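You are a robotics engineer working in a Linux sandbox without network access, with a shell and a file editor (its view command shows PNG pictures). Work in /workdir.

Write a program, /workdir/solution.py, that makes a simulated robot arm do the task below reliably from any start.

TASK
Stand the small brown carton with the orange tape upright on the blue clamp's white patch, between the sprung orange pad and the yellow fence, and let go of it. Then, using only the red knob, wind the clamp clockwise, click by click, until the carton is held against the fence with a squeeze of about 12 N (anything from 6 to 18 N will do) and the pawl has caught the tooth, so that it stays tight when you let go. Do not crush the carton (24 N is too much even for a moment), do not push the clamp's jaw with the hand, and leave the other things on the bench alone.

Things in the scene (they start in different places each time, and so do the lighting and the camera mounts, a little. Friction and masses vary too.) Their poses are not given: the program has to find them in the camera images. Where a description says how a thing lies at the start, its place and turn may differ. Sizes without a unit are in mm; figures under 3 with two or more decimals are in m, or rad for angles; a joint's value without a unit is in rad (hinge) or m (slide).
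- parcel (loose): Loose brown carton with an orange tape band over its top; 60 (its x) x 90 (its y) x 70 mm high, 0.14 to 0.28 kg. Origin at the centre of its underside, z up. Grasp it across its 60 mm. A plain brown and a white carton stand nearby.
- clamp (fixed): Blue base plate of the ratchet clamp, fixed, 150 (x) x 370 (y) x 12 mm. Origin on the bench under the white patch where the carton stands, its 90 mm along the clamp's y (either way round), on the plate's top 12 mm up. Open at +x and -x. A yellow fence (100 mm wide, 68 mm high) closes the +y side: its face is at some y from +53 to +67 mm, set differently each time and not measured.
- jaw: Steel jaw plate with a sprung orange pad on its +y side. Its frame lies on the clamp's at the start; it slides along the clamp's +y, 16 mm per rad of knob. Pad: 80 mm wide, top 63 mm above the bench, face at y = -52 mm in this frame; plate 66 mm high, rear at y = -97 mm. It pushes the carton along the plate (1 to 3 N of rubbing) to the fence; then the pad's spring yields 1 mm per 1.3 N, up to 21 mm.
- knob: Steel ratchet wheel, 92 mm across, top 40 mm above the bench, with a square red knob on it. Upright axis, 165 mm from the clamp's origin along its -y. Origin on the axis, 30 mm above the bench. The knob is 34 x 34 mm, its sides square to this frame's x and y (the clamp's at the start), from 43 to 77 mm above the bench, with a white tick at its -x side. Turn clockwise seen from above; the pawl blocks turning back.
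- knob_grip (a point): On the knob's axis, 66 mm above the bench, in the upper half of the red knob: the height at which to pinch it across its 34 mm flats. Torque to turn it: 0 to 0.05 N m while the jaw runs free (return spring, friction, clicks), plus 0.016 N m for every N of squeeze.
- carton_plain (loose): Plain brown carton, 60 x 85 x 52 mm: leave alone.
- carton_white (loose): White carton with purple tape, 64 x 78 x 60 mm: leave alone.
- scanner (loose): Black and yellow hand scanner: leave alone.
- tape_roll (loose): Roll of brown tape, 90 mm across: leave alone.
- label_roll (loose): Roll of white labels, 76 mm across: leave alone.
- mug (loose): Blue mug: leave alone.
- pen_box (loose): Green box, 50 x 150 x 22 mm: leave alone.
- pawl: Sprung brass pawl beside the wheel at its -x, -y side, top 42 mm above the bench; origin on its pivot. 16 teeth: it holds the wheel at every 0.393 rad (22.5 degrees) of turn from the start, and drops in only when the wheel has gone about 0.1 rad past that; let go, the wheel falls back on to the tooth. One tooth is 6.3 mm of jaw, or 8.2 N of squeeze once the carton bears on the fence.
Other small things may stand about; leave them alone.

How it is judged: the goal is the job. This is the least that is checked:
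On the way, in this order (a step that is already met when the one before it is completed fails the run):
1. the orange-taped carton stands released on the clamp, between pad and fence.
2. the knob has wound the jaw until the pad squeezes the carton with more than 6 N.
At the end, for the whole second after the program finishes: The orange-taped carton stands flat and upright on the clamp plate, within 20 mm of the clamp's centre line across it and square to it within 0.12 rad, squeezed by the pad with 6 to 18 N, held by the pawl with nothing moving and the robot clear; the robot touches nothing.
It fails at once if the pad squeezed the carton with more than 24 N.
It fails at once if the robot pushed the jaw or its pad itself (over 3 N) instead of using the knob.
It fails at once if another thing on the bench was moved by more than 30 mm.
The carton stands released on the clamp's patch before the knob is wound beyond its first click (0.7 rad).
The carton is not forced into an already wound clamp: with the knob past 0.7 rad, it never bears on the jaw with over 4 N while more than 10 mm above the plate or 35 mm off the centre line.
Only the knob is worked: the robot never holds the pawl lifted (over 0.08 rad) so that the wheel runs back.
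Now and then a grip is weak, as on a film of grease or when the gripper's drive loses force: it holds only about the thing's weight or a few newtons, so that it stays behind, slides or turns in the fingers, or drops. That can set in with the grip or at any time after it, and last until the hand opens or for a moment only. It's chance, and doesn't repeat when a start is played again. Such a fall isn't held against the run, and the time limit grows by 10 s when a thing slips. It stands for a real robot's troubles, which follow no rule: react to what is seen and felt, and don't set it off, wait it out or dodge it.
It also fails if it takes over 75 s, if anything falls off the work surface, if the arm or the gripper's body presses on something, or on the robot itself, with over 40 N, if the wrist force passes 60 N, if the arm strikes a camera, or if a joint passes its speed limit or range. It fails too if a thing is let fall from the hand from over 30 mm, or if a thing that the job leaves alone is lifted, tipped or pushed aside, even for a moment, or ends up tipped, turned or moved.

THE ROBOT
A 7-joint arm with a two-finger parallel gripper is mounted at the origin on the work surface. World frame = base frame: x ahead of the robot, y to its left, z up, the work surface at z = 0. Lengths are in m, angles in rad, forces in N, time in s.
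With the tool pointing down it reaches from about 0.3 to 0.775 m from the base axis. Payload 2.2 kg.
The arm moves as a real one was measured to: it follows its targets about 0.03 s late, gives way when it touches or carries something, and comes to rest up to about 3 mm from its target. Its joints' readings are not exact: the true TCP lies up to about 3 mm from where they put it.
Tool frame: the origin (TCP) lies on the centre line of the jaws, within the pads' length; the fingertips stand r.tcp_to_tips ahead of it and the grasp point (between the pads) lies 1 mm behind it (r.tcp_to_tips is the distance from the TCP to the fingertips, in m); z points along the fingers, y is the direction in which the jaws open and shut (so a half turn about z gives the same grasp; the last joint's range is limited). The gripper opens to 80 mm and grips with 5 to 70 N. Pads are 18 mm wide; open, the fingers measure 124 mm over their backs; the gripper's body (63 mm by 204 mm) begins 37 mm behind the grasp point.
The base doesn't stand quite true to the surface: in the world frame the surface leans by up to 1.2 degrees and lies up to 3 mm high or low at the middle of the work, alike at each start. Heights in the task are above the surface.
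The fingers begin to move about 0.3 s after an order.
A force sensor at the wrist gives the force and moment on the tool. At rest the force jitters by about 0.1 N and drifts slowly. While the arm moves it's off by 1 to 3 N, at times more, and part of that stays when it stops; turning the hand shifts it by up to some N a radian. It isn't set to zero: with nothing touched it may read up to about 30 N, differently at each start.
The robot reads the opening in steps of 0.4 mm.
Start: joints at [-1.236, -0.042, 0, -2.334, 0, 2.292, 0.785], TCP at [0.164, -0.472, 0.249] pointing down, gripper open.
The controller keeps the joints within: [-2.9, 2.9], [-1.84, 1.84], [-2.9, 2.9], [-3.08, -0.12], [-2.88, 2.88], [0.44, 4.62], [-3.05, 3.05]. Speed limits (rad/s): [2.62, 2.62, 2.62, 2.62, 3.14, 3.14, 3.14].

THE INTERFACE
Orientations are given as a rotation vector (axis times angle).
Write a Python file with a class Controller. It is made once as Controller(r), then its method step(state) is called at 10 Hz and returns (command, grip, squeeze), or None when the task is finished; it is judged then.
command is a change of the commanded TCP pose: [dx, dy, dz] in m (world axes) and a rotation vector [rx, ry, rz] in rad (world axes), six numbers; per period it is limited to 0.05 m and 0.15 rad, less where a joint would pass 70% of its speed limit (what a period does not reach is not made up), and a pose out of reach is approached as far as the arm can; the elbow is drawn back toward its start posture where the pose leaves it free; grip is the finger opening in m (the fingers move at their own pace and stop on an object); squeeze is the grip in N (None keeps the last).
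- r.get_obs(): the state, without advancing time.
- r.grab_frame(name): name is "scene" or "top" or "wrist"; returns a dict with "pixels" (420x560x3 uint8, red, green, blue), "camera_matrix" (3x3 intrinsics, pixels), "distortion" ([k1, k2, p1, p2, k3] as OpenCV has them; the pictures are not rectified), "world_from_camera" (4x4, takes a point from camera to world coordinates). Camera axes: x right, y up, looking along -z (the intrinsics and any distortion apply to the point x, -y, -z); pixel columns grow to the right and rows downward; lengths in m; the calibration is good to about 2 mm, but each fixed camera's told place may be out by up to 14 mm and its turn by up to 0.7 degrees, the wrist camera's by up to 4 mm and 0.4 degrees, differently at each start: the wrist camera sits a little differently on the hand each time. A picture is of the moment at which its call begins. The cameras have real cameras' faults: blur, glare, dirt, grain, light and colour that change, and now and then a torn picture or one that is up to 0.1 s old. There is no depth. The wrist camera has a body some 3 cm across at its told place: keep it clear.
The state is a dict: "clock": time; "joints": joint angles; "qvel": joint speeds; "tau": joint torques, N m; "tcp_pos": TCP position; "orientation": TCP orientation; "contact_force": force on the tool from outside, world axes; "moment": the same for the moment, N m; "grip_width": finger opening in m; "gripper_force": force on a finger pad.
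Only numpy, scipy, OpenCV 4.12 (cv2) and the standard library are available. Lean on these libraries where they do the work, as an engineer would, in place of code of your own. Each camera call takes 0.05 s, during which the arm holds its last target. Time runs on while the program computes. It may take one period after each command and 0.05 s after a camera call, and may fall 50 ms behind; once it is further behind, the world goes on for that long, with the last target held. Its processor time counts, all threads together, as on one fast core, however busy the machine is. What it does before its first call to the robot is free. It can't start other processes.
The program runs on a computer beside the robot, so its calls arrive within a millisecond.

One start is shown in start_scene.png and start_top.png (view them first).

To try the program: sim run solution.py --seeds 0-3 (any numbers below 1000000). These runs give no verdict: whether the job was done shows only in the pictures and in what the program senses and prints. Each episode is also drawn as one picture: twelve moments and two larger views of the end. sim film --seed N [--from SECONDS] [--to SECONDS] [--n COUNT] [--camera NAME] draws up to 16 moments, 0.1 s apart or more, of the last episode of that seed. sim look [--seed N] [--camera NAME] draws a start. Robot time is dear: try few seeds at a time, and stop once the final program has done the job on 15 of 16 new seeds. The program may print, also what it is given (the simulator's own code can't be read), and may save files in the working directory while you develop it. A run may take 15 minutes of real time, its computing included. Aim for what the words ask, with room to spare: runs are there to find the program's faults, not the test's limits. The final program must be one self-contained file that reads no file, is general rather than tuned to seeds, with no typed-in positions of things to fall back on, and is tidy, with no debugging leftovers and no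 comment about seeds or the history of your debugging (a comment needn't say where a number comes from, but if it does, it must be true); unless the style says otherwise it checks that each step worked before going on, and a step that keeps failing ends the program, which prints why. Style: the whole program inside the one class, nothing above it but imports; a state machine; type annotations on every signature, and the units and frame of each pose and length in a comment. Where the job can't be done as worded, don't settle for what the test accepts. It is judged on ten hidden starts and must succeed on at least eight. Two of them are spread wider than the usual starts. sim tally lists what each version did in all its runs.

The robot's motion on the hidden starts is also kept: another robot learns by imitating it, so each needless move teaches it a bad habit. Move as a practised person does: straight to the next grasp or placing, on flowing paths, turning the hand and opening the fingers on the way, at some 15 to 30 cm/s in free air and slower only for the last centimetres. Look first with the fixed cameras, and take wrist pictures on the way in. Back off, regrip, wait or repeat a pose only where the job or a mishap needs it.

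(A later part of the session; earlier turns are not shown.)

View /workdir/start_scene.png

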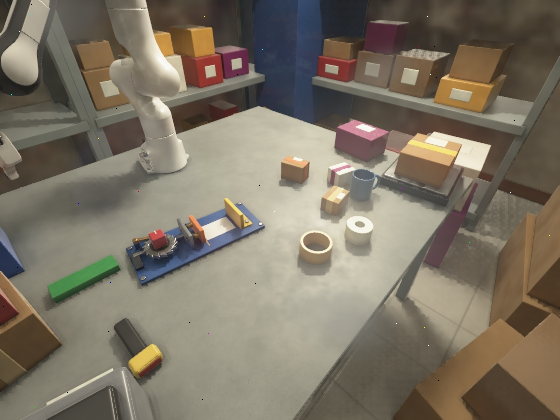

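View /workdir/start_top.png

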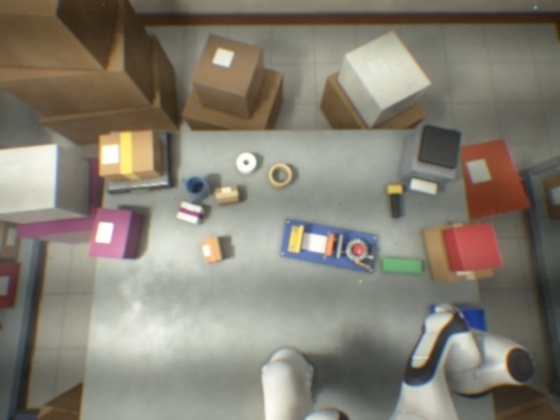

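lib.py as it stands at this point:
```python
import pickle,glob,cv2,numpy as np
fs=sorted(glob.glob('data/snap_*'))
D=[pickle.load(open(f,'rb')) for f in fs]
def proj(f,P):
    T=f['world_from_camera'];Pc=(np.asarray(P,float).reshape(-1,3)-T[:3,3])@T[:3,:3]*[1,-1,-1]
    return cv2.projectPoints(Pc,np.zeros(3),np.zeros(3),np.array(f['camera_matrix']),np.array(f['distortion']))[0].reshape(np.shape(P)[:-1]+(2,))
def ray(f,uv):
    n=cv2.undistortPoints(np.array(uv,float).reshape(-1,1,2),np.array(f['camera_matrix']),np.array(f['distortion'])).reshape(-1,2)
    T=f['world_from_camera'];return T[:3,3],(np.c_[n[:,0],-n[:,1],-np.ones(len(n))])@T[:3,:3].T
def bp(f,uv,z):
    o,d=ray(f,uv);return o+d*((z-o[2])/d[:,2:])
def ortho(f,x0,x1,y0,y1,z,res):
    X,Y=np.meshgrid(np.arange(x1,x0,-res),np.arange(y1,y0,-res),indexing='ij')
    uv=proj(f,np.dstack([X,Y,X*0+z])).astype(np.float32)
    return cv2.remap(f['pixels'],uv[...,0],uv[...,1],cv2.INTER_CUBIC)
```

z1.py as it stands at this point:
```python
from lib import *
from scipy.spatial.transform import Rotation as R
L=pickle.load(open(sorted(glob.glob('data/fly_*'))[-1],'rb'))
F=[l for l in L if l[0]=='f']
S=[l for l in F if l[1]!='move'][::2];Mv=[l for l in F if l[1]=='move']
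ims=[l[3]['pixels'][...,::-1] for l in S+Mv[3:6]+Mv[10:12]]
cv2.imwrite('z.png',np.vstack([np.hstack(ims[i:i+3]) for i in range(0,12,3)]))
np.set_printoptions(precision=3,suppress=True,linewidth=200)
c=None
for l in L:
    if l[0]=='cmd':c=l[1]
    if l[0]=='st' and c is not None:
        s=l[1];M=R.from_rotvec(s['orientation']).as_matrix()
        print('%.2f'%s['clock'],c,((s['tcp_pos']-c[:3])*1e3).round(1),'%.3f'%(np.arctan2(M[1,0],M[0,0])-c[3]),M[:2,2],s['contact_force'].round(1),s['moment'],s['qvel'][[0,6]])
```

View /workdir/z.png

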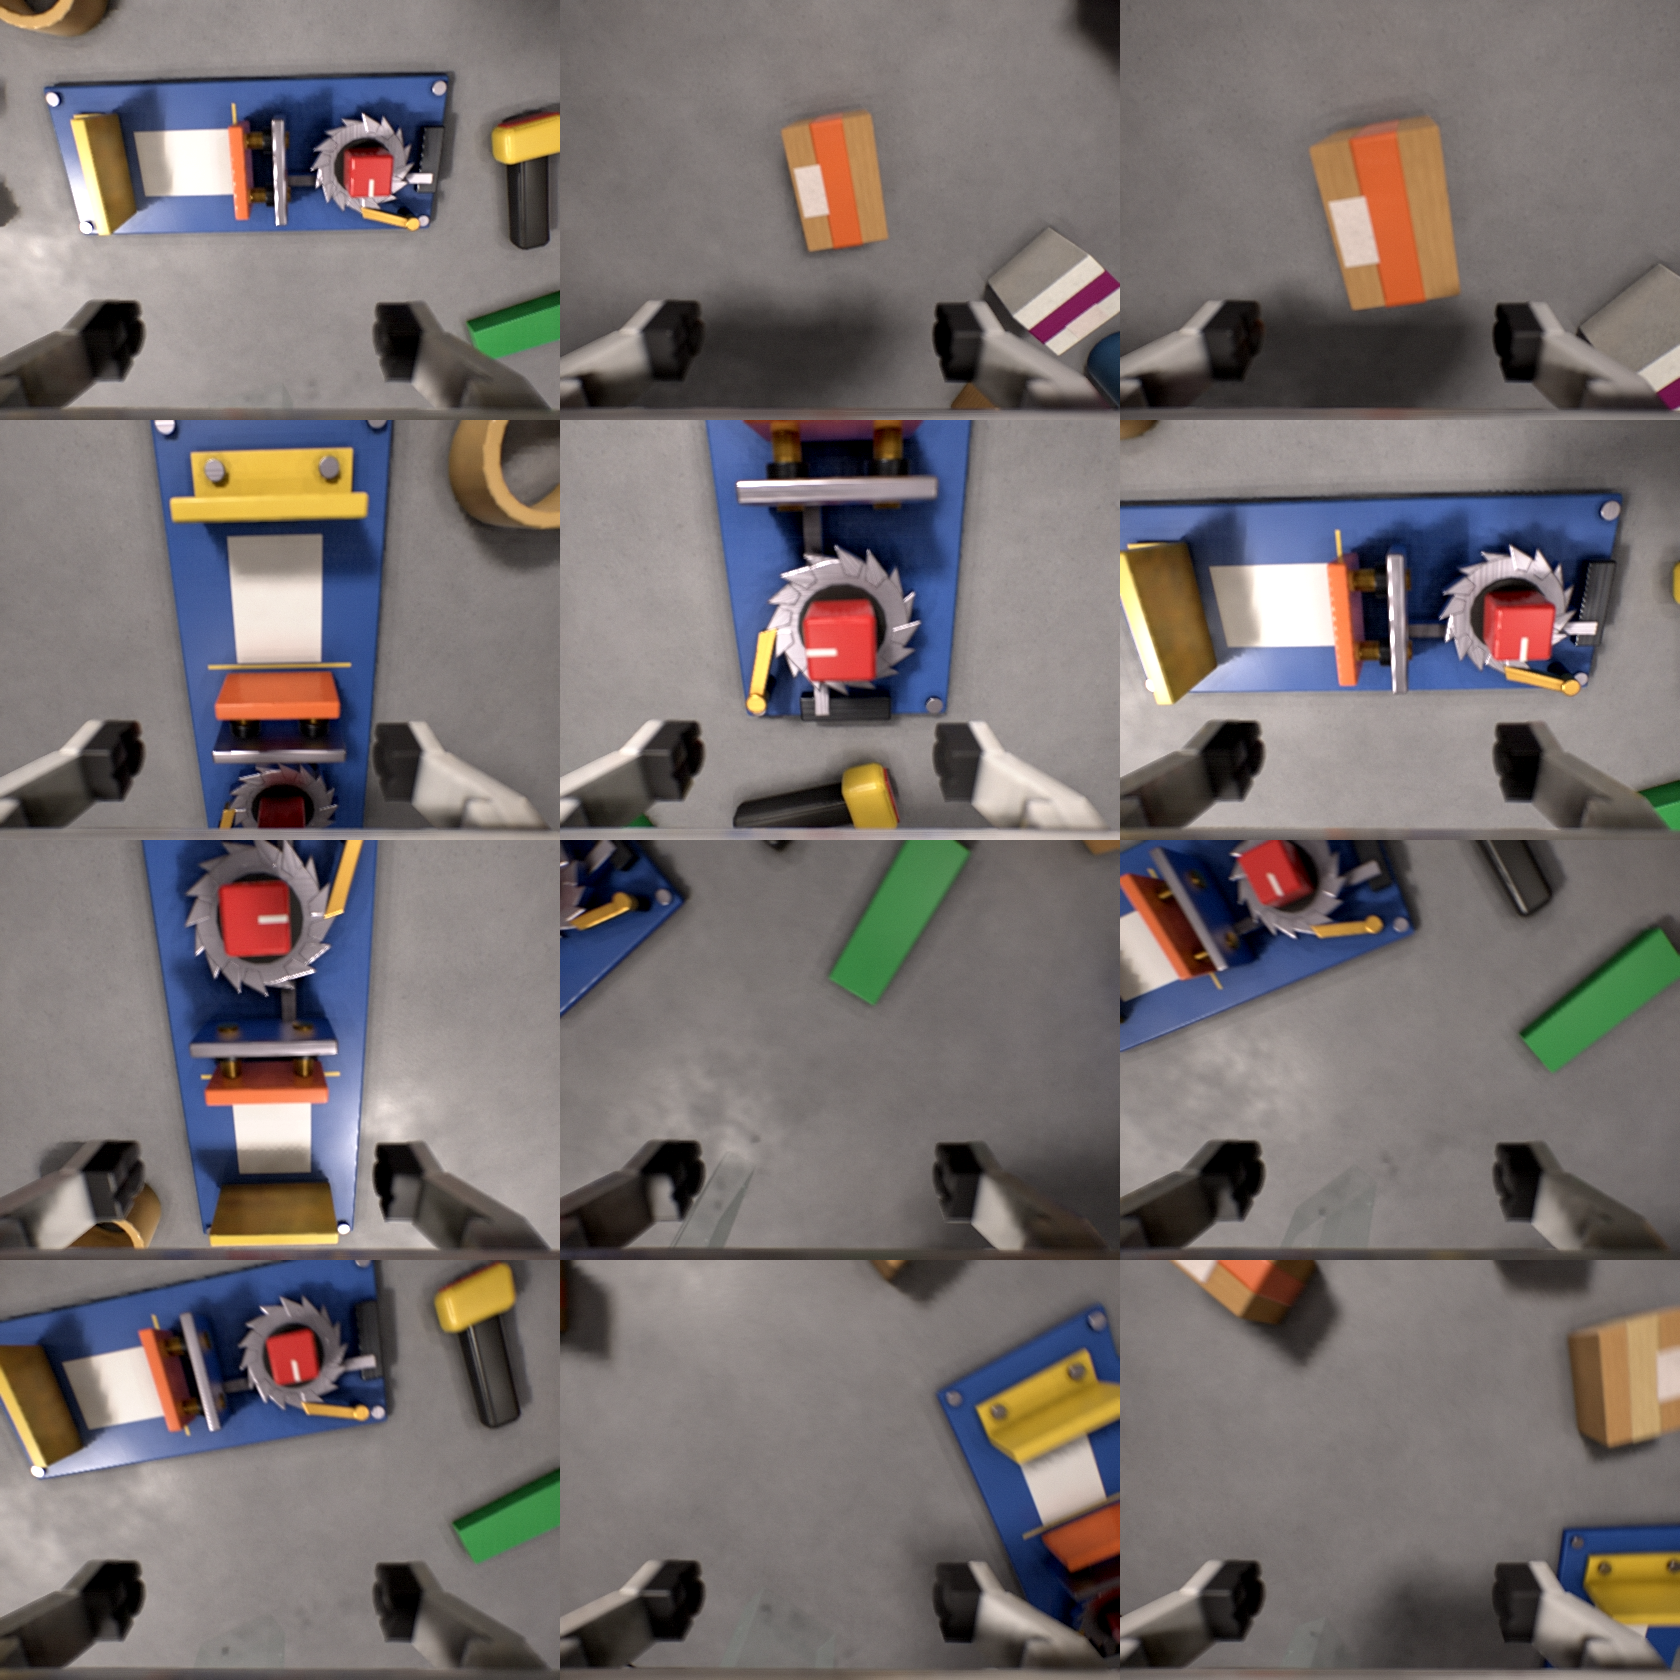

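```bash
cd /workdir; cat > z1.py <<'E'
from lib import *
from scipy.spatial.transform import Rotation as R
L=pickle.load(open(sorted(glob.glob('data/fly_*'))[-1],'rb'))
F={l[1]:l[3] for l in L if l[0]=='f'}
def co(f,pose,z,res=.0005):
    y,x=np.meshgrid(np.arange(.14,-.28,-res),np.arange(.09,-.09,-res))
    c,s=np.cos(pose[2]),np.sin(pose[2])
    uv=proj(f,np.dstack([pose[0]+c*x-s*y,pose[1]+s*x+c*y,x*0+z])).astype(np.float32)
    im=cv2.remap(f['pixels'],uv[...,0],uv[...,1],cv2.INTER_CUBIC)[...,::-1].copy()
    for k in range(0,840,40):im[::4,k]=255*(k!=280)
    for k in range(20,360,40):im[k,::4]=255*(k!=180)
    return im
P=[.624,-.051,-.06]
cv2.imwrite('z.png',np.vstack([np.hstack([co(F[k],P,z) for z in(.012,.066)]) for k in('c0','c1','c3','c4')]))
import matplotlib
E
python3 z1.py; python3 - <<'E'
import sys;sys.path.insert(0,'/workdir');import os;os.chdir('/workdir')
from lib import *
L=pickle.load(open(sorted(glob.glob('data/fly_*'))[-1],'rb'))
S=[l[1] for l in L if l[0]=='st']
for s in S[::3][-20:]:print('%.1f q7 %.2f v %.2f tau %.3f mz %.3f'%(s['clock'],s['joints'][6],s['qvel'][6],s['tau'][6],s['moment'][2]))
E
```

View /workdir/z.png

```text
12.4 q7 -0.79 v 0.01 tau 0.138 mz 0.294
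12.8 q7 -0.80 v -0.31 tau -0.204 mz 0.314
13.2 q7 -0.94 v -0.56 tau -0.239 mz 0.335
13.5 q7 -1.05 v 0.00 tau 0.142 mz 0.304
13.8 q7 -1.05 v 0.02 tau 0.171 mz 0.319
14.2 q7 -1.00 v 0.41 tau 0.026 mz 0.320
14.5 q7 -0.77 v 1.02 tau -0.080 mz 0.329
14.8 q7 -0.39 v 1.40 tau -0.127 mz 0.317
15.1 q7 0.04 v 1.40 tau -0.121 mz 0.249
15.4 q7 0.40 v 1.03 tau -0.035 mz 0.172
15.7 q7 0.60 v 0.36 tau 0.102 mz 0.124
16.0 q7 0.63 v 0.02 tau 0.134 mz 0.119
16.4 q7 0.65 v 0.15 tau 0.099 mz 0.104
16.7 q7 0.81 v 0.80 tau -0.039 mz 0.059
17.0 q7 1.12 v 1.22 tau -0.123 mz -0.016
17.3 q7 1.51 v 1.32 tau -0.127 mz -0.106
17.6 q7 1.87 v 1.09 tau -0.064 mz -0.181
17.9 q7 2.11 v 0.56 tau 0.069 mz -0.216
18.2 q7 2.18 v 0.03 tau 0.145 mz -0.237
18.5 q7 2.19 v 0.04 tau 0.145 mz -0.244
Traceback (most recent call last):
  File "/workdir/z1.py", line 15, in <module>
    import matplotlib
ModuleNotFoundError: No module named 'matplotlib'
```

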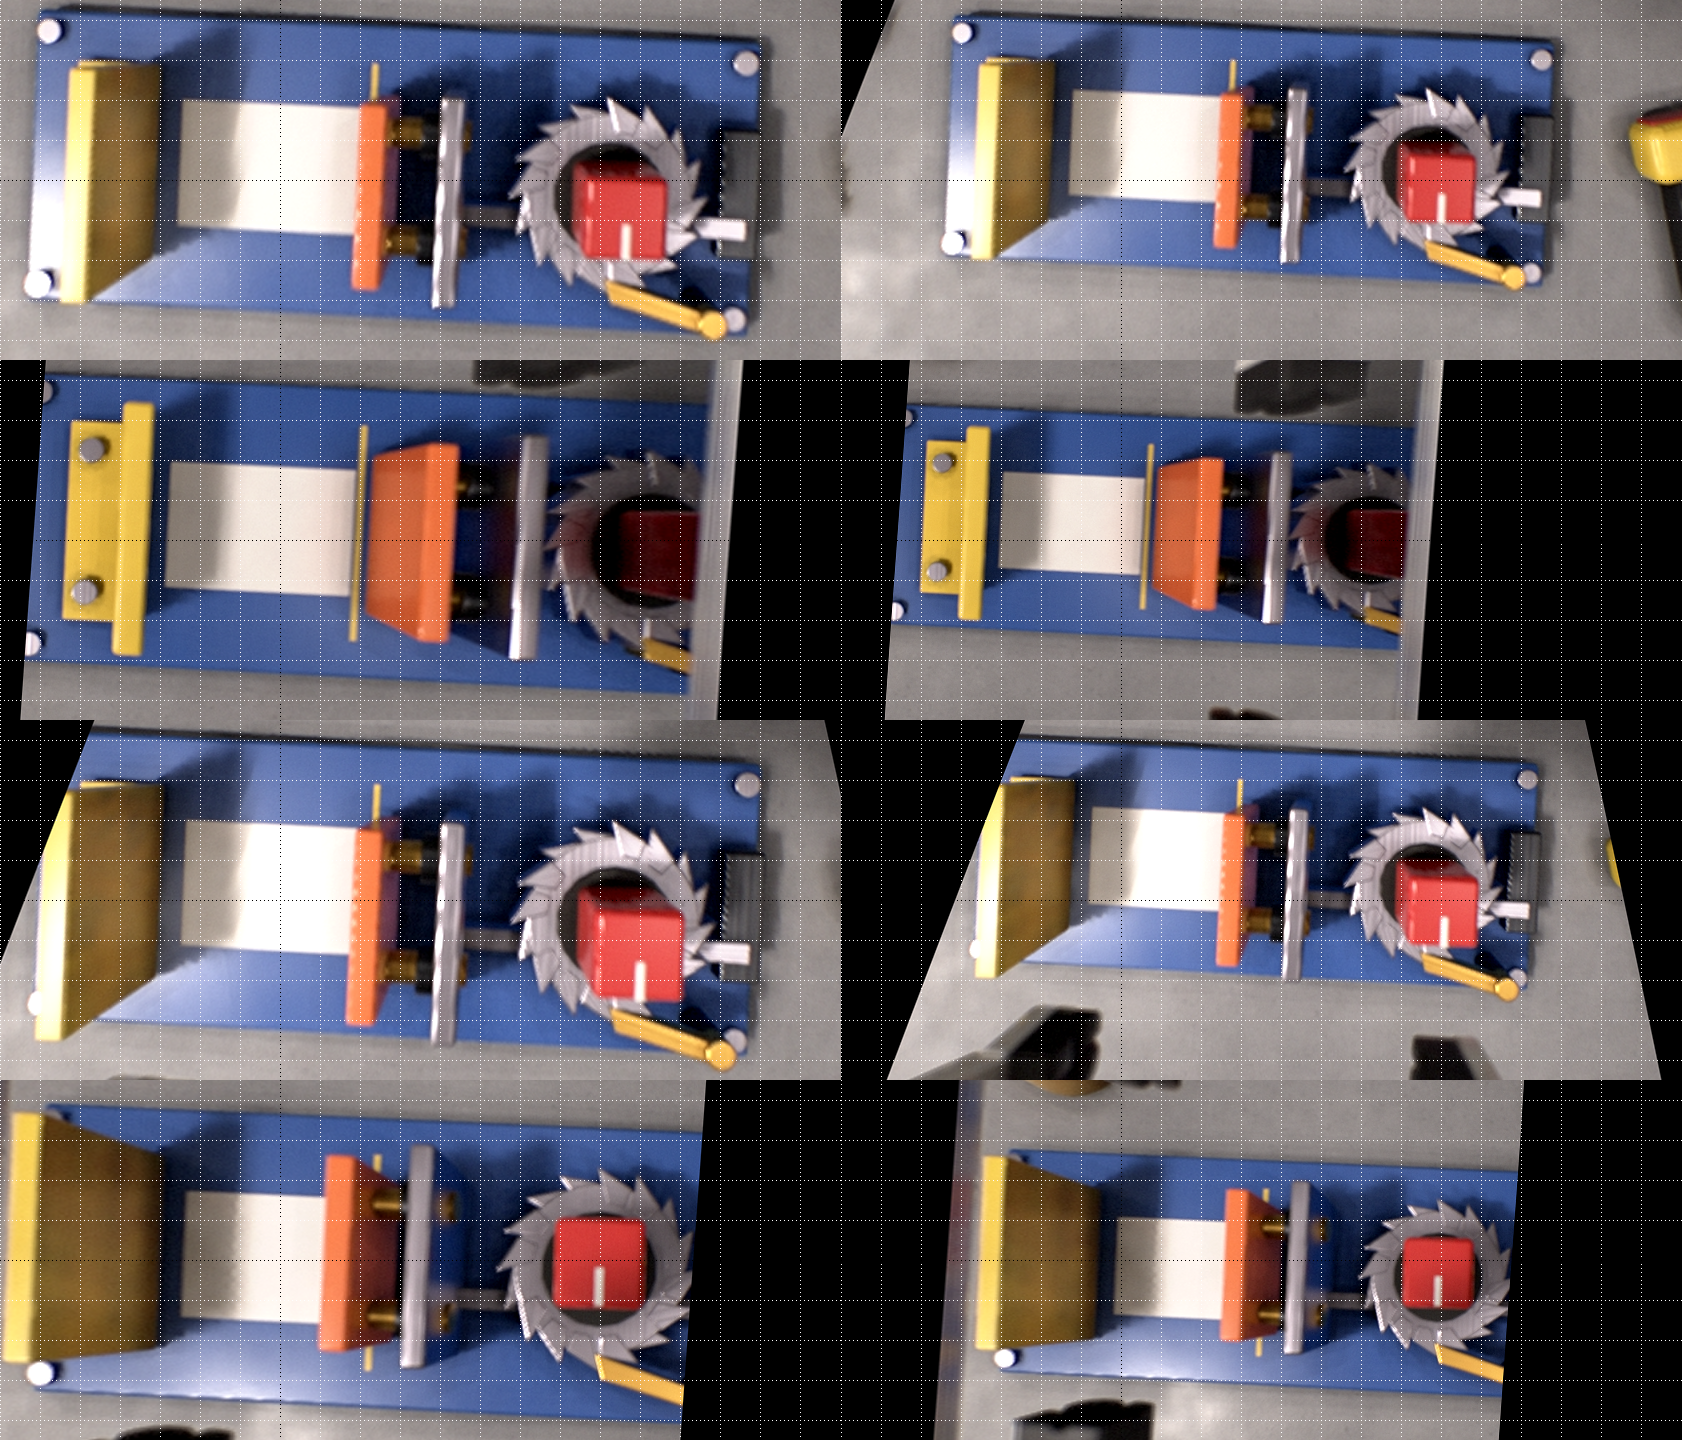

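```bash
cd /workdir; cat > vis.py <<'E'
import itertools
import cv2, numpy as np
from scipy.spatial.transform import Rotation
class V:
    GREY, BLUE, YELLOW, ORANGE = (0.0, 0.0), (-0.45, -0.6), (0.2, 0.95), (0.8, 0.7)
    RED, BROWN = (1.2, 0.0), (0.35, 0.5)
    # half width, y0,y1,z0,z1, colour, slide, edges
    CLAMP = np.array([
        (75, -250, 120, 0, 12, *BLUE, 0, 1),
        (32, -45, 45, 12, 12.3, *GREY, 0, 1),
        (50, 0, 12, 12, 68, *YELLOW, 1, 1),
        (50, 12, 36, 12, 18, *YELLOW, 1, 1),
        (45, -97, -89, 64, 66, *GREY, 2, 1),
        (40, -63, -52, 16, 63, *ORANGE, 3, 1),
        (17, -182, -148, 43, 77, *RED, 0, 1),
        (55, -53, -51, 12, 12.3, *YELLOW, 0, 0),
        (45, -97, -89, 14, 64, *BLUE, 2, 0),
        (42, -207, -123, 30, 40, *GREY, 0, 0),
        (30, -248, -228, 12, 30, *GREY, 0, 0),
    ],float)
    CARTON = np.array([
        (30, -45, 45, 0, 70, *BROWN, 0, 1),
        (11, -45.3, 45.3, 0.5, 70.3, *ORANGE, 0, 1),
    ],float)
    @staticmethod
    def chroma(p):
        L=np.log(p.astype(np.float32)+12)
        return L[...,:2]-L[...,1:]
    @staticmethod
    def axes(pose):
        return (Rotation.from_rotvec([pose[3],pose[4],0])*Rotation.from_rotvec([0,0,pose[5]])).as_matrix()
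    @staticmethod
    def project(f,P):
        T=f['world_from_camera'];A=T[:3,:3]*[1,-1,-1]
        uv,J=cv2.projectPoints((P-T[:3,3])@A,np.zeros(3),np.zeros(3),np.asarray(f['camera_matrix']),np.asarray(f['distortion']))
        return uv[:,0],J[:,3:6].reshape(-1,2,3)@A.T
    @staticmethod
    def boxes(parts,pose):
        lo=np.c_[-parts[:,0],parts[:,1],parts[:,3]]/1e3;hi=parts[:,[0,2,4]]/1e3
        s=np.outer(np.r_[0,pose[6:]][parts[:,7].astype(int)],[0,1,0])
        return lo+s,hi+s
    def cast(s,eye,P,bodies):
        ts=[np.full((len(P),1),9.)];cols=[[s.GREY]]
        for parts,pose in bodies:
            A=s.axes(pose);lo,hi=s.boxes(parts,pose);o=(eye-pose[:3])@A;inv=1/((P-eye)@A+1e-12).T[:,:,None]
            a=(lo-o).T[:,None]*inv;b=(hi-o).T[:,None]*inv
            near=np.minimum(a,b).max(0);far=np.maximum(a,b).min(0)
            ts.append(np.where((near<far)&(near>0),near,np.inf));cols.append(parts[:,5:7])
        ts=np.hstack(ts);k=ts.argmin(1)
        return ts.min(1),np.vstack(cols)[k]
    def outline(s,f,parts,pose,others):
        P,D,K=[],[],[]
        for k,(lo,hi) in enumerate(zip(*s.boxes(parts,pose))):
            if not parts[k,8]:continue
            for ax in range(3):
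                t=np.arange(lo[ax]+.004,hi[ax]-.003,.004 if hi[ax]-lo[ax]<.12 else .008)
                for c in itertools.product(*[(lo[i],hi[i]) if i!=ax else (0,) for i in range(3)]):
                    if hi[2]-lo[2]<.003 and c[2]==lo[2]:continue
                    P.append(c+np.outer(t,np.eye(3)[ax]));D+=[ax]*len(t);K+=[k]*len(t)
        A=s.axes(pose);Pl=np.vstack(P);P=Pl@A.T+pose[:3];D=A.T[D];K=np.array(K)
        T=f['world_from_camera'];eye=T[:3,3];ray=P-eye
        N=np.cross(D,ray);N/=np.linalg.norm(N,axis=1,keepdims=True);step=N*np.linalg.norm(ray,axis=1,keepdims=True)*.001
        t,c=s.cast(eye,np.vstack([P,P-step,P+step,P-8*step,P+8*step]),[(parts,pose),*others])
        t=t.reshape(5,-1);c=c.reshape(5,-1,2)
        own=parts[K,5:7]
        uv,G=s.project(f,P)
        ok=(t[0]>.997)&(c[1]!=c[2]).any(1)&(c[1]==c[3]).all(1)&(c[2]==c[4]).all(1)&((c[1]==own).all(1)|(c[2]==own).all(1))
        ok&=(-ray@T[:3,2]>.6*np.linalg.norm(ray,axis=1))&(uv>6).all(1)&(uv<(553,400)).all(1)&((uv[:,1]<290)|(abs(uv[:,0]-260)<s.clear))
        tan=np.einsum('nij,nj->ni',G,D);n=tan[:,::-1]*[1,-1]/np.linalg.norm(tan,axis=1,keepdims=True)
        g=np.einsum('ni,nij->nj',n,G);sg=np.sign((g*N).sum(1))[:,None];n*=sg;g*=sg
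        J=np.c_[g,np.cross(P-pose[:3],g),(parts[K,7][:,None]==np.arange(1,len(pose)-5))*(g@A[:,1])[:,None]]
        s.dbg=(Pl[ok],K[ok],(g@A)[ok],uv[ok],n[ok])
        return uv[ok],n[ok],(c[2]-c[1])[ok],J[ok]
    clear=100
    def fit(s,f,parts,prior,sigma,others=(),search=0.):
        pose=prior.copy();img=cv2.GaussianBlur(f['pixels'],(3,3),.6).astype(np.float32)
        for it,win in enumerate((0,7,4,3)):
            uv,n,dc,J=s.outline(f,parts,pose,others)
            if len(uv)<20:return None
            reach=win+4 if win else 45
            o=np.arange(-reach,reach+1)
            m=(uv[:,None]+o[:,None]*n[:,None]).astype(np.float32)
            rgb=cv2.remap(img,m,None,cv2.INTER_LINEAR,borderMode=cv2.BORDER_REPLICATE)
            ch=s.chroma(rgb);d=np.zeros_like(ch);d[:,2:-2]=(ch[:,4:]+ch[:,3:-1]-ch[:,1:-3]-ch[:,:-4])/2
            size=np.linalg.norm(dc,axis=1)[:,None];u=dc/size
            resp=(np.einsum('nki,ni->nk',d,u)-.5*abs(np.einsum('nki,ni->nk',d,u[:,::-1]*[1,-1])))/size
            rows=np.arange(len(uv))
            if not win:
                sc=cv2.blur(np.clip(resp,0,.5),(5,1))
                g=np.linspace(-2.5,2.5,17)
                cand=np.stack(np.meshgrid(g,g,g[::4]*.8,g[::4]*.8),-1).reshape(-1,4)
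                idx=[0,1,2,5]
                k=np.clip(np.rint((cand*sigma[idx])@J[:,idx].T).astype(int)+reach,0,2*reach)
                best=(sc[rows,k].mean(1)*(1-.005*(cand**2).sum(1))).argmax()
                pose[idx]+=cand[best]*sigma[idx]
                continue
            k=resp[:,4:-4].argmax(1)+4;good=resp[rows,k]>.15
            seg=rgb[rows[:,None],k[:,None]+np.arange(-3,4)]
            dd=seg[:,-1]-seg[:,0]
            al=np.einsum('nki,ni->nk',seg[:,1:-1]-seg[:,:1],dd)/((dd**2).sum(1,keepdims=True)+1)
            r=k-reach+2.5-np.clip(al,0,1).sum(1)
            dx=np.zeros(len(pose))
            for sc in (win,win/2,win/4,.7,.7):
                w=good/(1+((r-J@dx)/sc)**2)/4
                H=J.T@(w[:,None]*J)+np.diag(sigma**-2.)
                dx=np.linalg.solve(H,J.T@(w*r)+(prior-pose)/sigma**2)
            pose+=dx
        e=r-J@dx;inl=good&(abs(e)<1.5)
        s.res=(e,good,inl)
        return pose,np.sqrt(np.diag(np.linalg.inv(H))),inl.mean(),inl.sum()
def draw(v,f,sc=1):
    im=cv2.resize(f['pixels'][...,::-1],None,fx=sc,fy=sc,interpolation=cv2.INTER_CUBIC)
    for p,i in zip(v.dbg[3],v.res[2]):cv2.circle(im,tuple(np.rint((p+.5)*sc-.5).astype(int).tolist()),1,(0,255,0) if i else (255,0,255),-1)
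    return im
E
cat > z1.py <<'E'
from lib import *
from vis import *
import time
np.set_printoptions(precision=1,suppress=True,linewidth=200)
L=pickle.load(open(sorted(glob.glob('data/fly_*'))[-1],'rb'))
v=V();ims=[]
for l in L:
    if l[0]!='f':continue
    f=l[3];t=time.process_time()
    r=v.fit(f,V.CLAMP,np.array([.624,-.051,0,0,0,-.11,.06,0,0]),np.array([.01,.01,.005,.015,.015,.04,.005,1e-5,1e-5]))
    if r:
        print(l[1],'C',r[0][:7]*1e3,r[1][:7]*1e3,'%.2f'%r[2],r[3],'%.3f'%(time.process_time()-t))
        if l[1] in('c0','c1','c3','c4'):ims.append(draw(v,f,1.5))
    r=v.fit(f,V.CARTON,np.array([.325,.365,0,0,0,.52]),np.array([.008,.008,.005,.015,.015,.08]))
    if r:
        print(l[1],'P',r[0]*1e3,r[1]*1e3,'%.2f'%r[2],r[3])
        if l[1] in('p0','p1'):ims.append(draw(v,f,1.5))
ims=ims[::2]
cv2.imwrite('z.png',np.vstack([np.hstack(ims[i:i+2]) for i in range(0,6,2)]))
E
python3 z1.py
```

View /workdir/z.png

```text
move C [ 629.3  -39.8    1.3   -2.7    0.8 -101.4   60. ] [ 2.3  2.1  4.9 14.7 14.9  9.6  5. ] 0.93 26 0.245
move C [ 630.   -43.9   -5.4    3.3    2.2 -104.2   60. ] [ 0.4  1.   1.7 11.5  9.3  2.9  5. ] 0.75 114 0.615
move C [ 630.7  -44.8   -3.9    0.4   -7.4 -107.7   57.3] [0.2 0.5 0.9 6.3 6.1 2.4 0.7] 0.65 191 0.583
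move C [ 630.5  -44.6   -5.2   11.9   -5.9 -110.3   57.7] [0.2 0.3 0.7 4.6 6.1 2.  0.5] 0.64 261 0.594
c0 C [ 630.2  -44.3   -6.2   17.    -7.9 -114.2   57.9] [0.3 0.3 0.7 4.6 6.3 2.2 0.5] 0.65 254 0.568
c0 C [ 630.1  -44.3   -6.4   17.1   -7.9 -113.9   58. ] [0.3 0.3 0.7 4.6 6.2 2.1 0.5] 0.65 255 0.552
move C [ 630.1  -44.2   -5.6   15.4   -9.  -111.2   57.7] [0.3 0.3 0.7 4.9 6.5 2.2 0.5] 0.63 239 0.539
move C [ 629.9  -44.    -3.6   18.9  -15.5 -105.1   60.1] [0.2 0.3 0.7 4.7 6.2 2.  0.6] 0.55 198 0.570
move C [ 629.2  -46.6   -4.9    5.8   -0.2 -102.8   62.5] [0.2 0.6 1.1 7.6 6.6 2.3 0.7] 0.74 226 0.498
move C [628.7 -36.2  -1.1  16.4   0.7 -94.2  58.4] [ 0.8  0.8  2.  11.7 11.3  6.   0.8] 0.54 94 0.380
move P [329.  372.9  -1.3  -2.1   2.4 667.4] [ 2.   0.7  4.2 11.4 12.4 26.5] 0.69 49
move P [325.3 373.6 -10.7   1.8  -1.  690.2] [ 1.   1.   1.4 14.5 14.6  7. ] 0.89 86
move P [324.6 373.8 -11.7  -2.7  -1.7 685.2] [ 0.8  0.6  1.1 10.4 11.8  5.5] 0.94 145
p0 P [325.  372.4 -13.6 -10.1  -2.7 687.4] [0.6 0.5 1.  9.7 9.8 6. ] 0.83 134
p0 P [324.9 372.4 -13.5  -9.8  -1.6 687. ] [0.6 0.5 1.1 9.8 9.7 6.1] 0.83 135
move P [324.9 372.4 -13.7 -10.3  -2.1 687.2] [0.6 0.5 1.  9.8 9.9 6. ] 0.83 134
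move P [324.6 372.5 -13.2  -6.8   0.3 687. ] [0.5 0.5 0.8 9.1 8.9 5.3] 0.83 136
move P [324.3 372.6 -12.6  -6.5   1.7 687.1] [0.5 0.4 0.6 8.3 8.1 4.7] 0.82 135
p1 P [324.2 372.5 -12.6  -7.5   1.8 686.5] [0.4 0.4 0.5 7.9 7.8 4.5] 0.82 135
p1 P [324.2 372.5 -12.6  -7.6   2.  686.9] [0.4 0.4 0.5 7.9 7.9 4.6] 0.82 135
move P [324.7 372.1 -13.  -13.9  -5.  686.3] [ 0.6  0.5  0.7  9.4 10.1  4.8] 0.91 130
move P [329.2 368.5 -12.1   2.2  -1.7 681.3] [ 5.1  6.2  0.9 14.2 14.   6.3] 0.69 59
move C [ 628.7  -37.3   -2.9   -3.9   -0.6 -109.5   59.3] [ 1.6  2.1  4.3 13.8 13.9  8.3  1.8] 0.91 40 0.351
move C [ 629.2  -39.2   -7.5   21.4   -4.4 -112.7   58.1] [0.3 0.3 1.2 9.  8.2 2.8 0.6] 0.74 154 0.433
move C [ 630.2  -40.7   -3.    -8.    -3.8 -104.9   56.4] [0.2 0.3 0.7 7.1 8.  2.9 0.5] 0.57 161 0.508
c1 C [ 630.   -45.1   -7.2   -9.   -10.  -108.1   60.7] [0.2 0.5 0.6 6.7 5.  2.  0.6] 0.75 202 0.451
c1 C [ 630.   -45.3   -7.3   -8.4   -9.2 -108.3   60.8] [0.2 0.5 0.6 6.7 5.  2.  0.6] 0.74 201 0.446
move C [ 630.2  -43.4   -5.    12.6   -8.6 -109.    59.9] [0.2 0.5 0.8 6.5 4.8 1.9 0.6] 0.62 168 0.402
move C [ 631.   -43.5   -5.8    6.6   -7.9 -109.4   60. ] [0.4 0.4 1.1 7.1 4.3 2.8 5. ] 0.64 127 0.429
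c2 C [ 631.6  -43.4   -6.1    2.2   -6.7 -112.    60. ] [0.6 0.5 1.2 7.6 4.  4.2 5. ] 0.51 91 0.429
c2 C [ 631.4  -43.5   -6.4    0.4   -6.5 -111.3   60. ] [0.6 0.4 1.1 7.4 4.1 4.2 5. ] 0.53 93 0.412
c3 C [ 629.3  -46.2   -7.3   -1.2  -12.9 -111.    59.9] [0.3 0.3 0.7 4.9 5.3 1.9 0.8] 0.69 246 0.575
c3 C [ 629.2  -46.2   -7.5   -2.7  -11.9 -110.5   60.2] [0.3 0.3 0.7 5.  5.2 2.  0.8] 0.68 242 0.475
c4 C [ 626.1  -44.5   -7.4   -3.1   -3.5 -108.5   60.8] [0.2 0.4 0.6 4.7 4.1 1.6 0.9] 0.76 219 0.406
c4 C [ 626.1  -44.5   -7.4   -2.9   -3.7 -108.6   60.9] [0.2 0.4 0.6 4.7 4.2 1.6 0.9] 0.76 221 0.479
```

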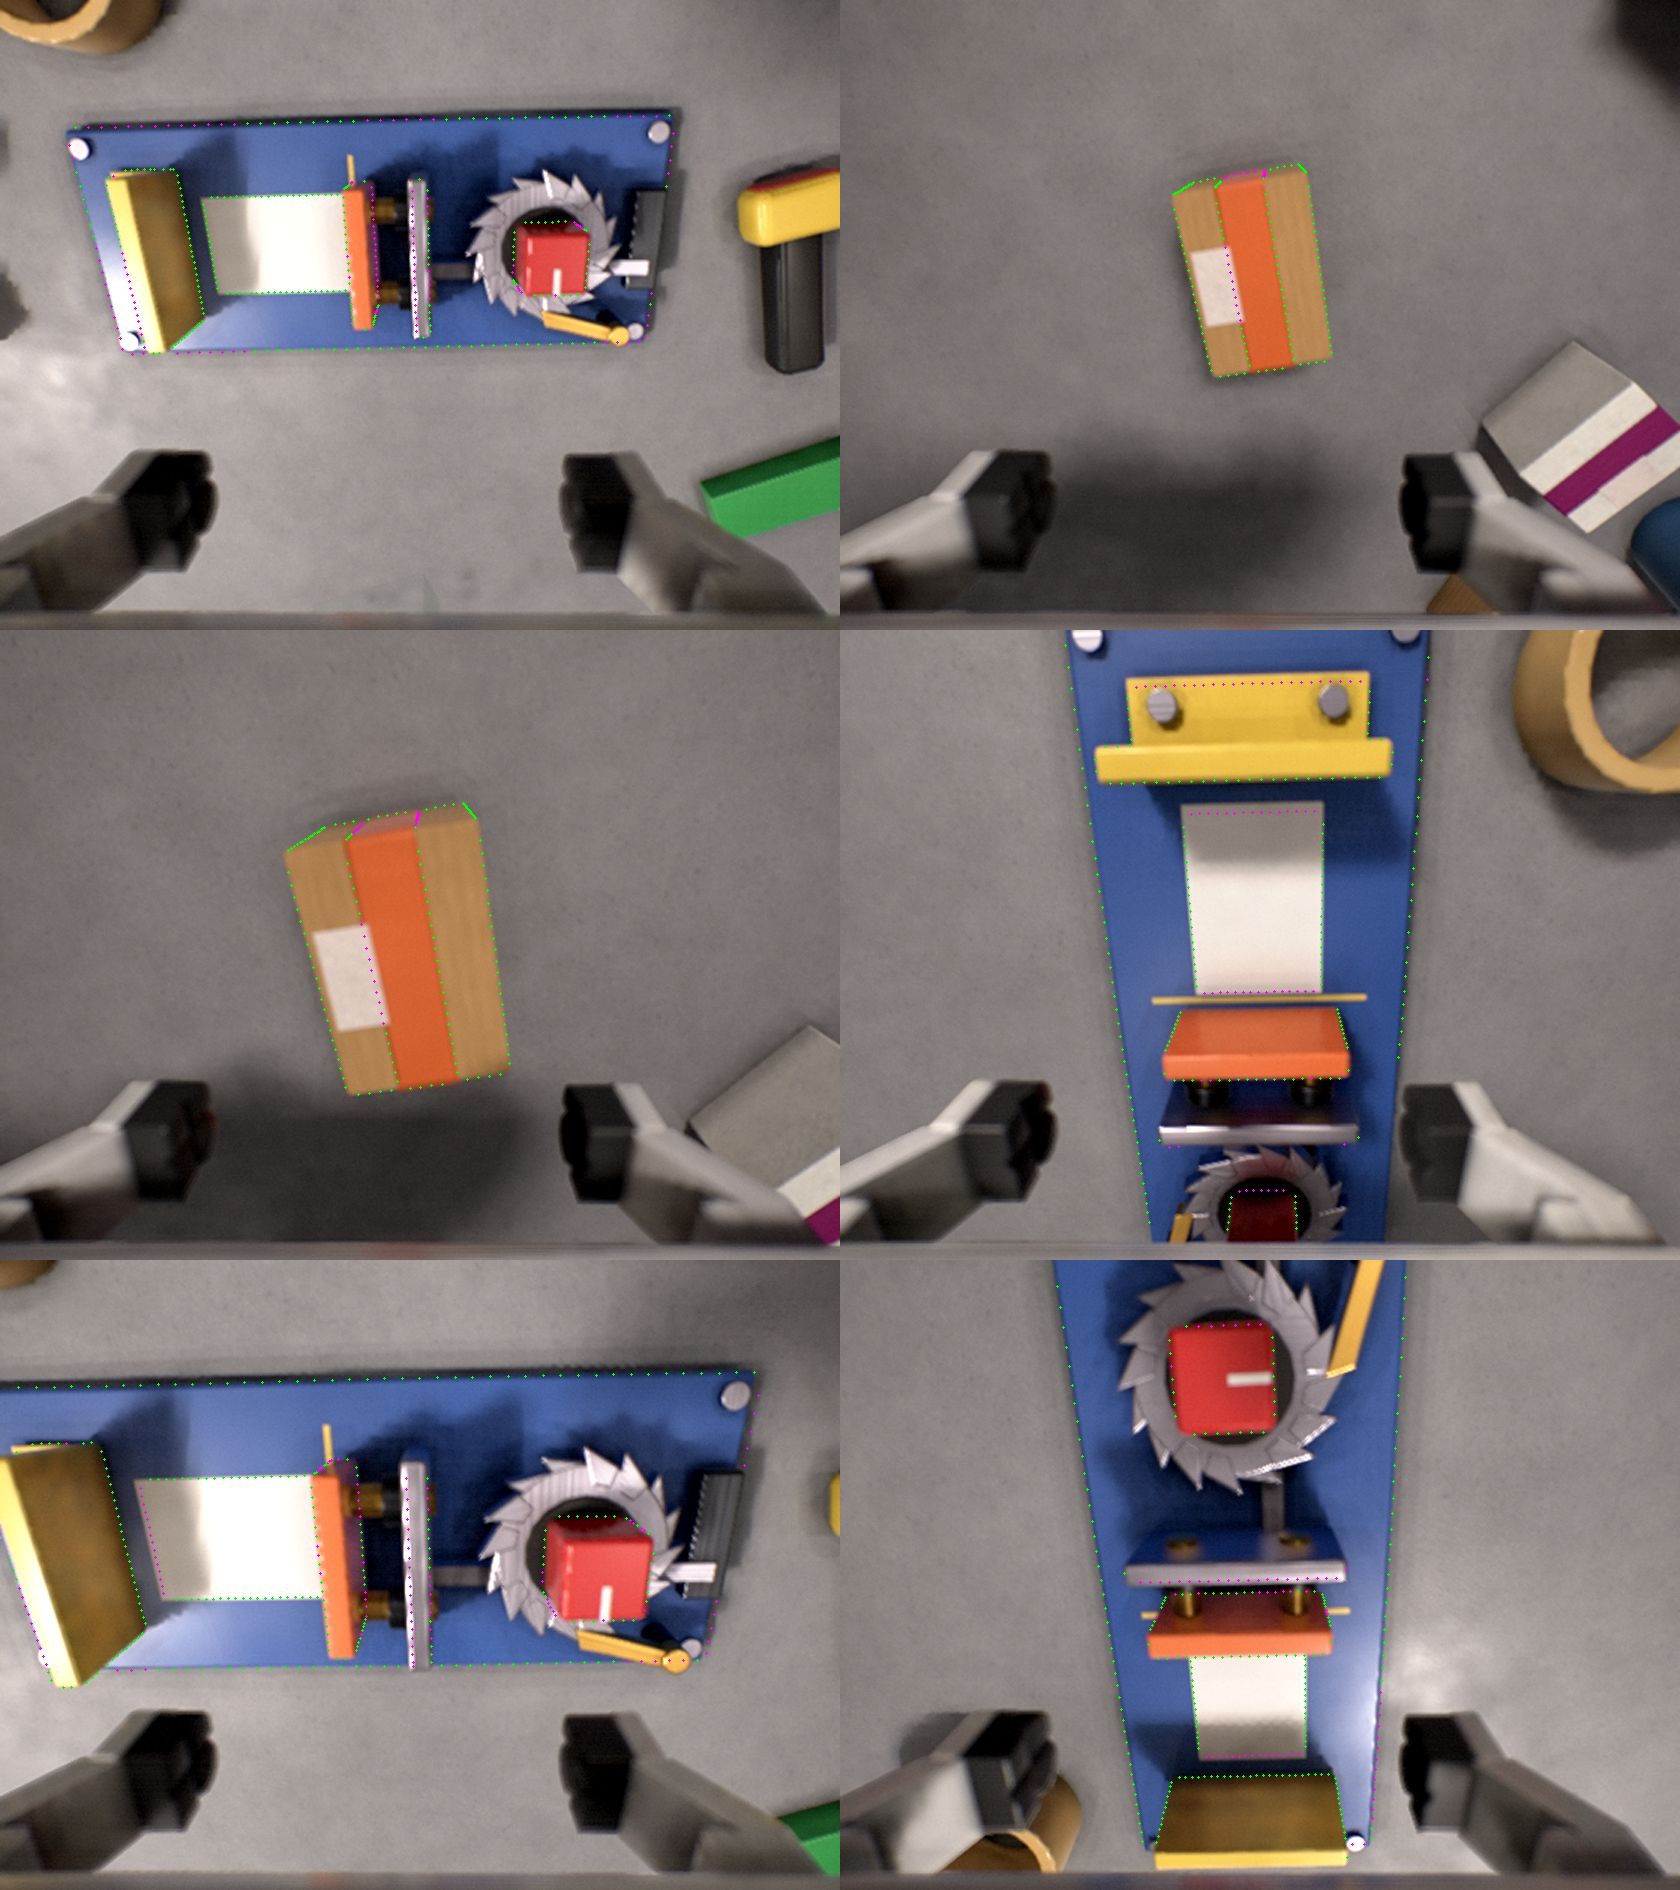

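```bash
cd /workdir; export OMP_NUM_THREADS=1 OPENBLAS_NUM_THREADS=1; sed -i 's/s.res=(e,good,inl)/s.res=(e,good,inl);s.J=J/' vis.py; sed -i 's/enumerate((0,7,4,3))/enumerate(s.wins)/; s/    clear=100/    clear=100;wins=(0,7,4,3)/' vis.py; cat > z2.py <<'E'
from lib import *
from vis import *
import time
np.set_printoptions(precision=1,suppress=True,linewidth=200)
L=pickle.load(open(sorted(glob.glob('data/fly_*'))[-1],'rb'))
v=V();C=V.CLAMP.copy();C[1,1:3]=-47,47;C[3,2]=38;C[4,2]=-87
fr=[l[3] for l in L if l[0]=='f'];sig=np.array([.01,.01,.005,.015,.015,.04,1e-5,1e-5,1e-5])
p0=np.array([.63,-.044,-.005,0,0,-.11,.06,0,0])
free=[(0,1),(0,2),(1,0),(1,1),(1,2),(2,1),(2,2),(3,0),(3,2),(3,4),(4,0),(4,2),(5,1),(5,3)]
v.wins=(0,7,5,5)
for it in range(6):
    H=np.eye(len(free))/25;b=np.zeros(len(free));ee=[];t=time.process_time()
    for f in fr:
        r=v.fit(f,C,p0,sig)
        if not r or r[3]<120:continue
        Pl,K,g,_,_=v.dbg;e,good,_=v.res;J=v.J
        lo,hi=v.boxes(C,r[0]);B=np.zeros((len(e),len(free)))
        for j,(k,c) in enumerate(free):
            m=K==k
            if c==0:B[:,j]=m*(abs(abs(Pl[:,0])-hi[k,0])<2e-4)*np.sign(Pl[:,0])*g[:,0]
            else:
                ax=1+(c>2);B[:,j]=m*(abs(Pl[:,ax]-(lo if c%2 else hi)[k,ax])<2e-4)*g[:,ax]
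        B/=1e3;w=good/(1+(e/(2 if it<2 else .8))**2)
        A=J.T@(w[:,None]*J)+np.diag(sig**-2.);X=J.T@(w[:,None]*B)
        H+=B.T@(w[:,None]*B)-X.T@np.linalg.solve(A,X);b+=B.T@(w*e)-X.T@np.linalg.solve(A,J.T@(w*e)+(p0-r[0])/sig**2);ee.append(r[2])
    d=np.linalg.solve(H,b)
    for j,(k,c) in enumerate(free):C[k,c]+=d[j]
    print(np.array([C[k] for k in free]),np.mean(ee),(time.process_time()-t)/len(fr))
print(np.sqrt(np.diag(np.linalg.inv(H))))
sig[6]=.005
for l in L:
    if l[0]=='f':
        r=v.fit(l[3],C,p0,sig)
        if r:print(l[1],r[0][:7]*1e3,r[1][6]*1e3,round(r[2],2),r[3])
E
python3 z2.py
```

```text
[-244.7  126.1   32.6  -50.2   49.8    1.7   13.4   50.3   41.4   18.5   44.8  -86.5  -62.6   15.8] 0.7189136919397977 0.08830292012820512
[-243.9  127.5   32.7  -49.2   50.3    2.1   13.7   50.3   42.1   18.2   44.8  -86.4  -62.5   15.4] 0.8095626016462732 0.08272470869230769
[-244.   127.5   32.7  -49.2   50.3    2.2   13.7   50.3   42.1   18.4   44.8  -86.4  -62.5   16. ] 0.8165832776588251 0.08148067741025641
[-243.9  127.5   32.7  -49.2   50.3    2.2   13.8   50.3   42.1   18.5   44.8  -86.4  -62.6   16.3] 0.8210081041318503 0.0819350777692308
[-243.9  127.6   32.7  -49.2   50.3    2.3   13.8   50.3   42.1   18.5   44.8  -86.4  -62.6   16.4] 0.8214833052294317 0.07856203876923076
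[-243.9  127.6   32.7  -49.2   50.3    2.3   13.8   50.3   42.1   18.5   44.8  -86.4  -62.6   16.4] 0.8211773370099434 0.06341272243589749
[0.2 0.2 0.  5.  0.1 0.1 0.1 0.1 0.2 0.4 0.1 0.1 0.1 0.4]
move [ 631.1  -44.3   -4.9   -0.4    0.3 -102.6   60. ] 5.0 1.0 28
move [ 630.4  -46.2   -8.1  -13.7   -1.7 -106.6   60. ] 5.0 0.85 135
move [ 630.1  -46.6   -8.1  -19.    -5.2 -105.6   60.2] 0.6514638160749476 0.81 240
move [ 629.5  -46.4   -9.3  -15.9   -0.3 -105.6   59.8] 0.5067446244931006 0.68 274
c0 [ 629.   -46.6  -10.1  -15.7   -4.1 -106.7   60.2] 0.5005415587975757 0.73 291
c0 [ 629.   -46.6  -10.1  -15.5   -4.  -107.2   60.1] 0.4969106714485527 0.75 297
move [ 629.   -46.4  -10.2  -16.1   -4.1 -105.4   60.1] 0.4767162009481921 0.76 303
move [ 629.1  -46.7   -9.   -14.7   -7.8 -102.6   59.8] 0.4601934181956376 0.81 284
move [ 629.1  -46.4   -4.9    5.8    2.2 -103.4   60.3] 0.5232001486942314 0.84 247
move [630.4 -45.8  -7.9  11.7   2.8 -96.7  59.5] 0.6977617417946113 0.83 148
move [ 629.1  -46.5   -6.9   -1.5   -1.4 -104.4   60. ] 5.0 0.91 41
move [ 628.9  -46.9   -8.1   -8.7   -2.1 -113.7   59.6] 0.4982618891676202 0.96 193
move [ 629.7  -46.6   -8.3   -4.5   -5.3 -112.9   59.8] 0.3263122994563722 0.95 268
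c1 [ 629.8  -45.8   -8.    -2.7   -8.8 -109.6   59.6] 0.3675260937479598 0.91 239
c1 [ 629.8  -45.8   -7.9   -3.5   -8.9 -109.4   59.6] 0.3689304562410974 0.91 241
move [ 629.8  -46.1   -8.7   -3.    -6.  -109.9   56.1] 0.5209711446966969 0.79 212
move [ 631.   -44.2   -7.3   -4.    -5.3 -110.2   60. ] 5.0 0.65 129
c2 [ 631.1  -43.8   -7.6  -12.5   -6.2 -108.6   60. ] 5.0 0.66 115
c2 [ 631.1  -43.8   -7.5  -11.8   -6.  -108.6   60. ] 5.0 0.67 117
c3 [ 628.7  -47.3   -9.   -15.7  -10.9 -106.7   60.3] 0.4572658139319725 0.8 278
c3 [ 628.7  -47.2   -9.   -15.9  -11.3 -106.6   60.3] 0.45840052234248374 0.8 277
c4 [ 626.2  -45.4   -8.5  -11.    -3.8 -109.4   60.6] 0.6792904268090924 0.89 266
c4 [ 626.2  -45.3   -8.5  -10.5   -4.2 -109.4   60.6] 0.6758599823986382 0.89 267
```

```bash
cd /workdir; export OMP_NUM_THREADS=1 OPENBLAS_NUM_THREADS=1; sed -i 's/np.arange(-3,4)\]$/np.arange(-3,4)];seg=255*(seg\/255)**s.gam/; s/    clear=100;/    gam=2.2;clear=100;/' vis.py; sed -i 's/C\[1,1:3\]=-47,47;C\[3,2\]=38;C\[4,2\]=-87/C[0,1:3]=-243,127;C[1,1:3]=-50,50;C[3,2]=40;C[4,2]=-87;C[5,1]=-62;C[8,2]=-87;import sys;v.gam=float(sys.argv[1])/; s/-.11,.06,0,0/-.11,.062,0,0/' z2.py; for g in 1.5 2.2; do python3 z2.py $g | awk 'NR==6||NR>9' | cut -c1-140; done
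```

```text
[-243.9  127.4   32.6  -49.    50.1    0.3   11.6   50.3   39.9   18.4   44.8  -86.6  -62.6   16.7] 0.8207694139281031 0.07651824433333332
move [ 630.2  -46.4   -8.4  -17.2   -4.8 -105.9   62.3] 0.6629628237809604 0.82 244
move [ 629.5  -46.4   -9.3  -16.5   -1.9 -105.9   61.8] 0.5216503762543047 0.69 280
c0 [ 629.   -46.5  -10.1  -16.1   -5.3 -106.9   62.2] 0.5005514077332459 0.73 289
c0 [ 629.   -46.5  -10.   -15.9   -5.  -106.8   62.2] 0.5074030018557038 0.73 289
move [ 628.9  -46.3  -10.2  -15.8   -5.5 -106.1   62.1] 0.477971975925789 0.74 297
move [ 629.1  -46.7   -9.2  -14.   -10.1 -102.5   61.9] 0.4504374022297496 0.81 284
move [ 629.2  -46.2   -5.4    8.     2.7 -102.8   62.2] 0.5340265878304287 0.86 240
move [630.7 -46.1  -8.7  10.8   4.2 -95.4  61.4] 0.6593563141371289 0.87 155
move [ 629.6  -46.6   -7.1   -1.8   -0.9 -104.7   62. ] 5.0 0.89 40
move [ 629.   -46.8   -8.3  -10.    -1.8 -113.5   61.6] 0.5238940954748108 0.96 193
move [ 629.7  -46.5   -8.6   -4.7   -4.9 -113.1   61.8] 0.32400271747810805 0.95 269
c1 [ 629.7  -45.8   -8.4   -2.3   -6.6 -109.7   61.8] 0.3821606877720537 0.93 246
c1 [ 629.7  -45.8   -8.4   -2.1   -6.4 -109.8   61.8] 0.3890689255443617 0.93 245
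move [ 629.9  -46.1   -8.7   -6.    -8.1 -108.8   58.4] 0.476238388237937 0.81 216
move [ 630.8  -44.3   -8.1   -6.3   -4.1 -109.3   62. ] 5.0 0.66 131
c2 [ 630.8  -43.8   -8.5  -14.1   -4.6 -108.1   62. ] 5.0 0.67 117
c2 [ 630.7  -43.8   -8.2  -12.6   -4.8 -107.5   62. ] 5.0 0.69 120
c3 [ 628.7  -47.1   -8.9  -15.6  -12.5 -106.7   62.2] 0.45968404635726506 0.82 283
c3 [ 628.7  -47.1   -8.9  -15.5  -12.7 -106.7   62.2] 0.4649240171809155 0.8 278
c4 [ 626.2  -45.2   -8.7   -8.9   -2.7 -109.8   62.7] 0.7176771922057678 0.89 267
c4 [ 626.2  -45.1   -8.6   -8.5   -3.1 -109.8   62.7] 0.7188413625236344 0.9 269
[-243.9  127.5   32.5  -48.8   49.9    0.3   11.5   50.3   39.9   17.8   44.8  -86.8  -62.5   16.7] 0.833202981088128 0.08568573307692308
move [ 630.2  -46.2   -8.7  -16.3   -2.6 -106.5   62.6] 0.6949607585936226 0.83 247
move [ 629.5  -46.3   -9.6  -16.9   -3.1 -106.8   61.9] 0.5439447599723191 0.7 284
c0 [ 629.   -46.4  -10.2  -15.9   -5.9 -106.9   62.3] 0.5261514765466301 0.75 298
c0 [ 628.9  -46.4  -10.3  -16.5   -6.1 -106.9   62.3] 0.5218672936278351 0.76 302
move [ 628.9  -46.2  -10.3  -15.2   -8.4 -106.8   62. ] 0.501432804036089 0.76 302
move [ 628.9  -46.7   -9.9  -12.4  -13.2 -102.9   62.3] 0.4464030684538285 0.83 291
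move [ 629.3  -46.3   -6.3   11.2    2.9 -102.6   62.5] 0.533836937798608 0.85 235
move [631.  -46.6  -9.1   8.9   4.7 -96.1  61.4] 0.6920956727201841 0.87 155
move [ 629.7  -47.    -6.1   -1.3   -1.8 -103.8   62. ] 5.0 0.89 40
move [ 629.2  -47.1   -8.5  -11.8   -1.7 -113.3   61.6] 0.5233154577957081 0.97 194
move [ 629.7  -46.6   -8.9   -5.4   -5.1 -113.1   61.8] 0.322023495213988 0.95 269
c1 [ 629.7  -45.7   -8.6   -3.8   -7.9 -108.9   61.6] 0.38063210669242303 0.92 241
c1 [ 629.7  -45.7   -8.5   -4.1   -7.7 -108.8   61.6] 0.3844102378608964 0.92 241
move [ 629.8  -46.2   -9.1   -8.7   -8.3 -108.4   58.6] 0.4979564885224647 0.77 215
move [ 630.8  -44.4   -8.6   -6.7   -3.9 -109.5   62. ] 5.0 0.68 135
c2 [ 631.   -43.7   -8.4  -12.8   -5.3 -109.8   62. ] 5.0 0.64 111
c2 [ 630.9  -43.6   -8.1  -12.    -6.  -108.7   62. ] 5.0 0.66 115
c3 [ 628.6  -47.    -8.9  -15.7  -13.2 -106.9   62.1] 0.48121018506989754 0.83 284
c3 [ 628.7  -47.1   -8.8  -15.4  -13.  -107.    62.1] 0.4815015497548302 0.82 283
c4 [ 626.3  -45.    -9.    -8.5   -3.3 -109.7   63. ] 0.7574315410228184 0.89 265
c4 [ 626.3  -45.    -8.9   -8.1   -3.8 -109.5   63. ] 0.7677379400623526 0.89 263
```

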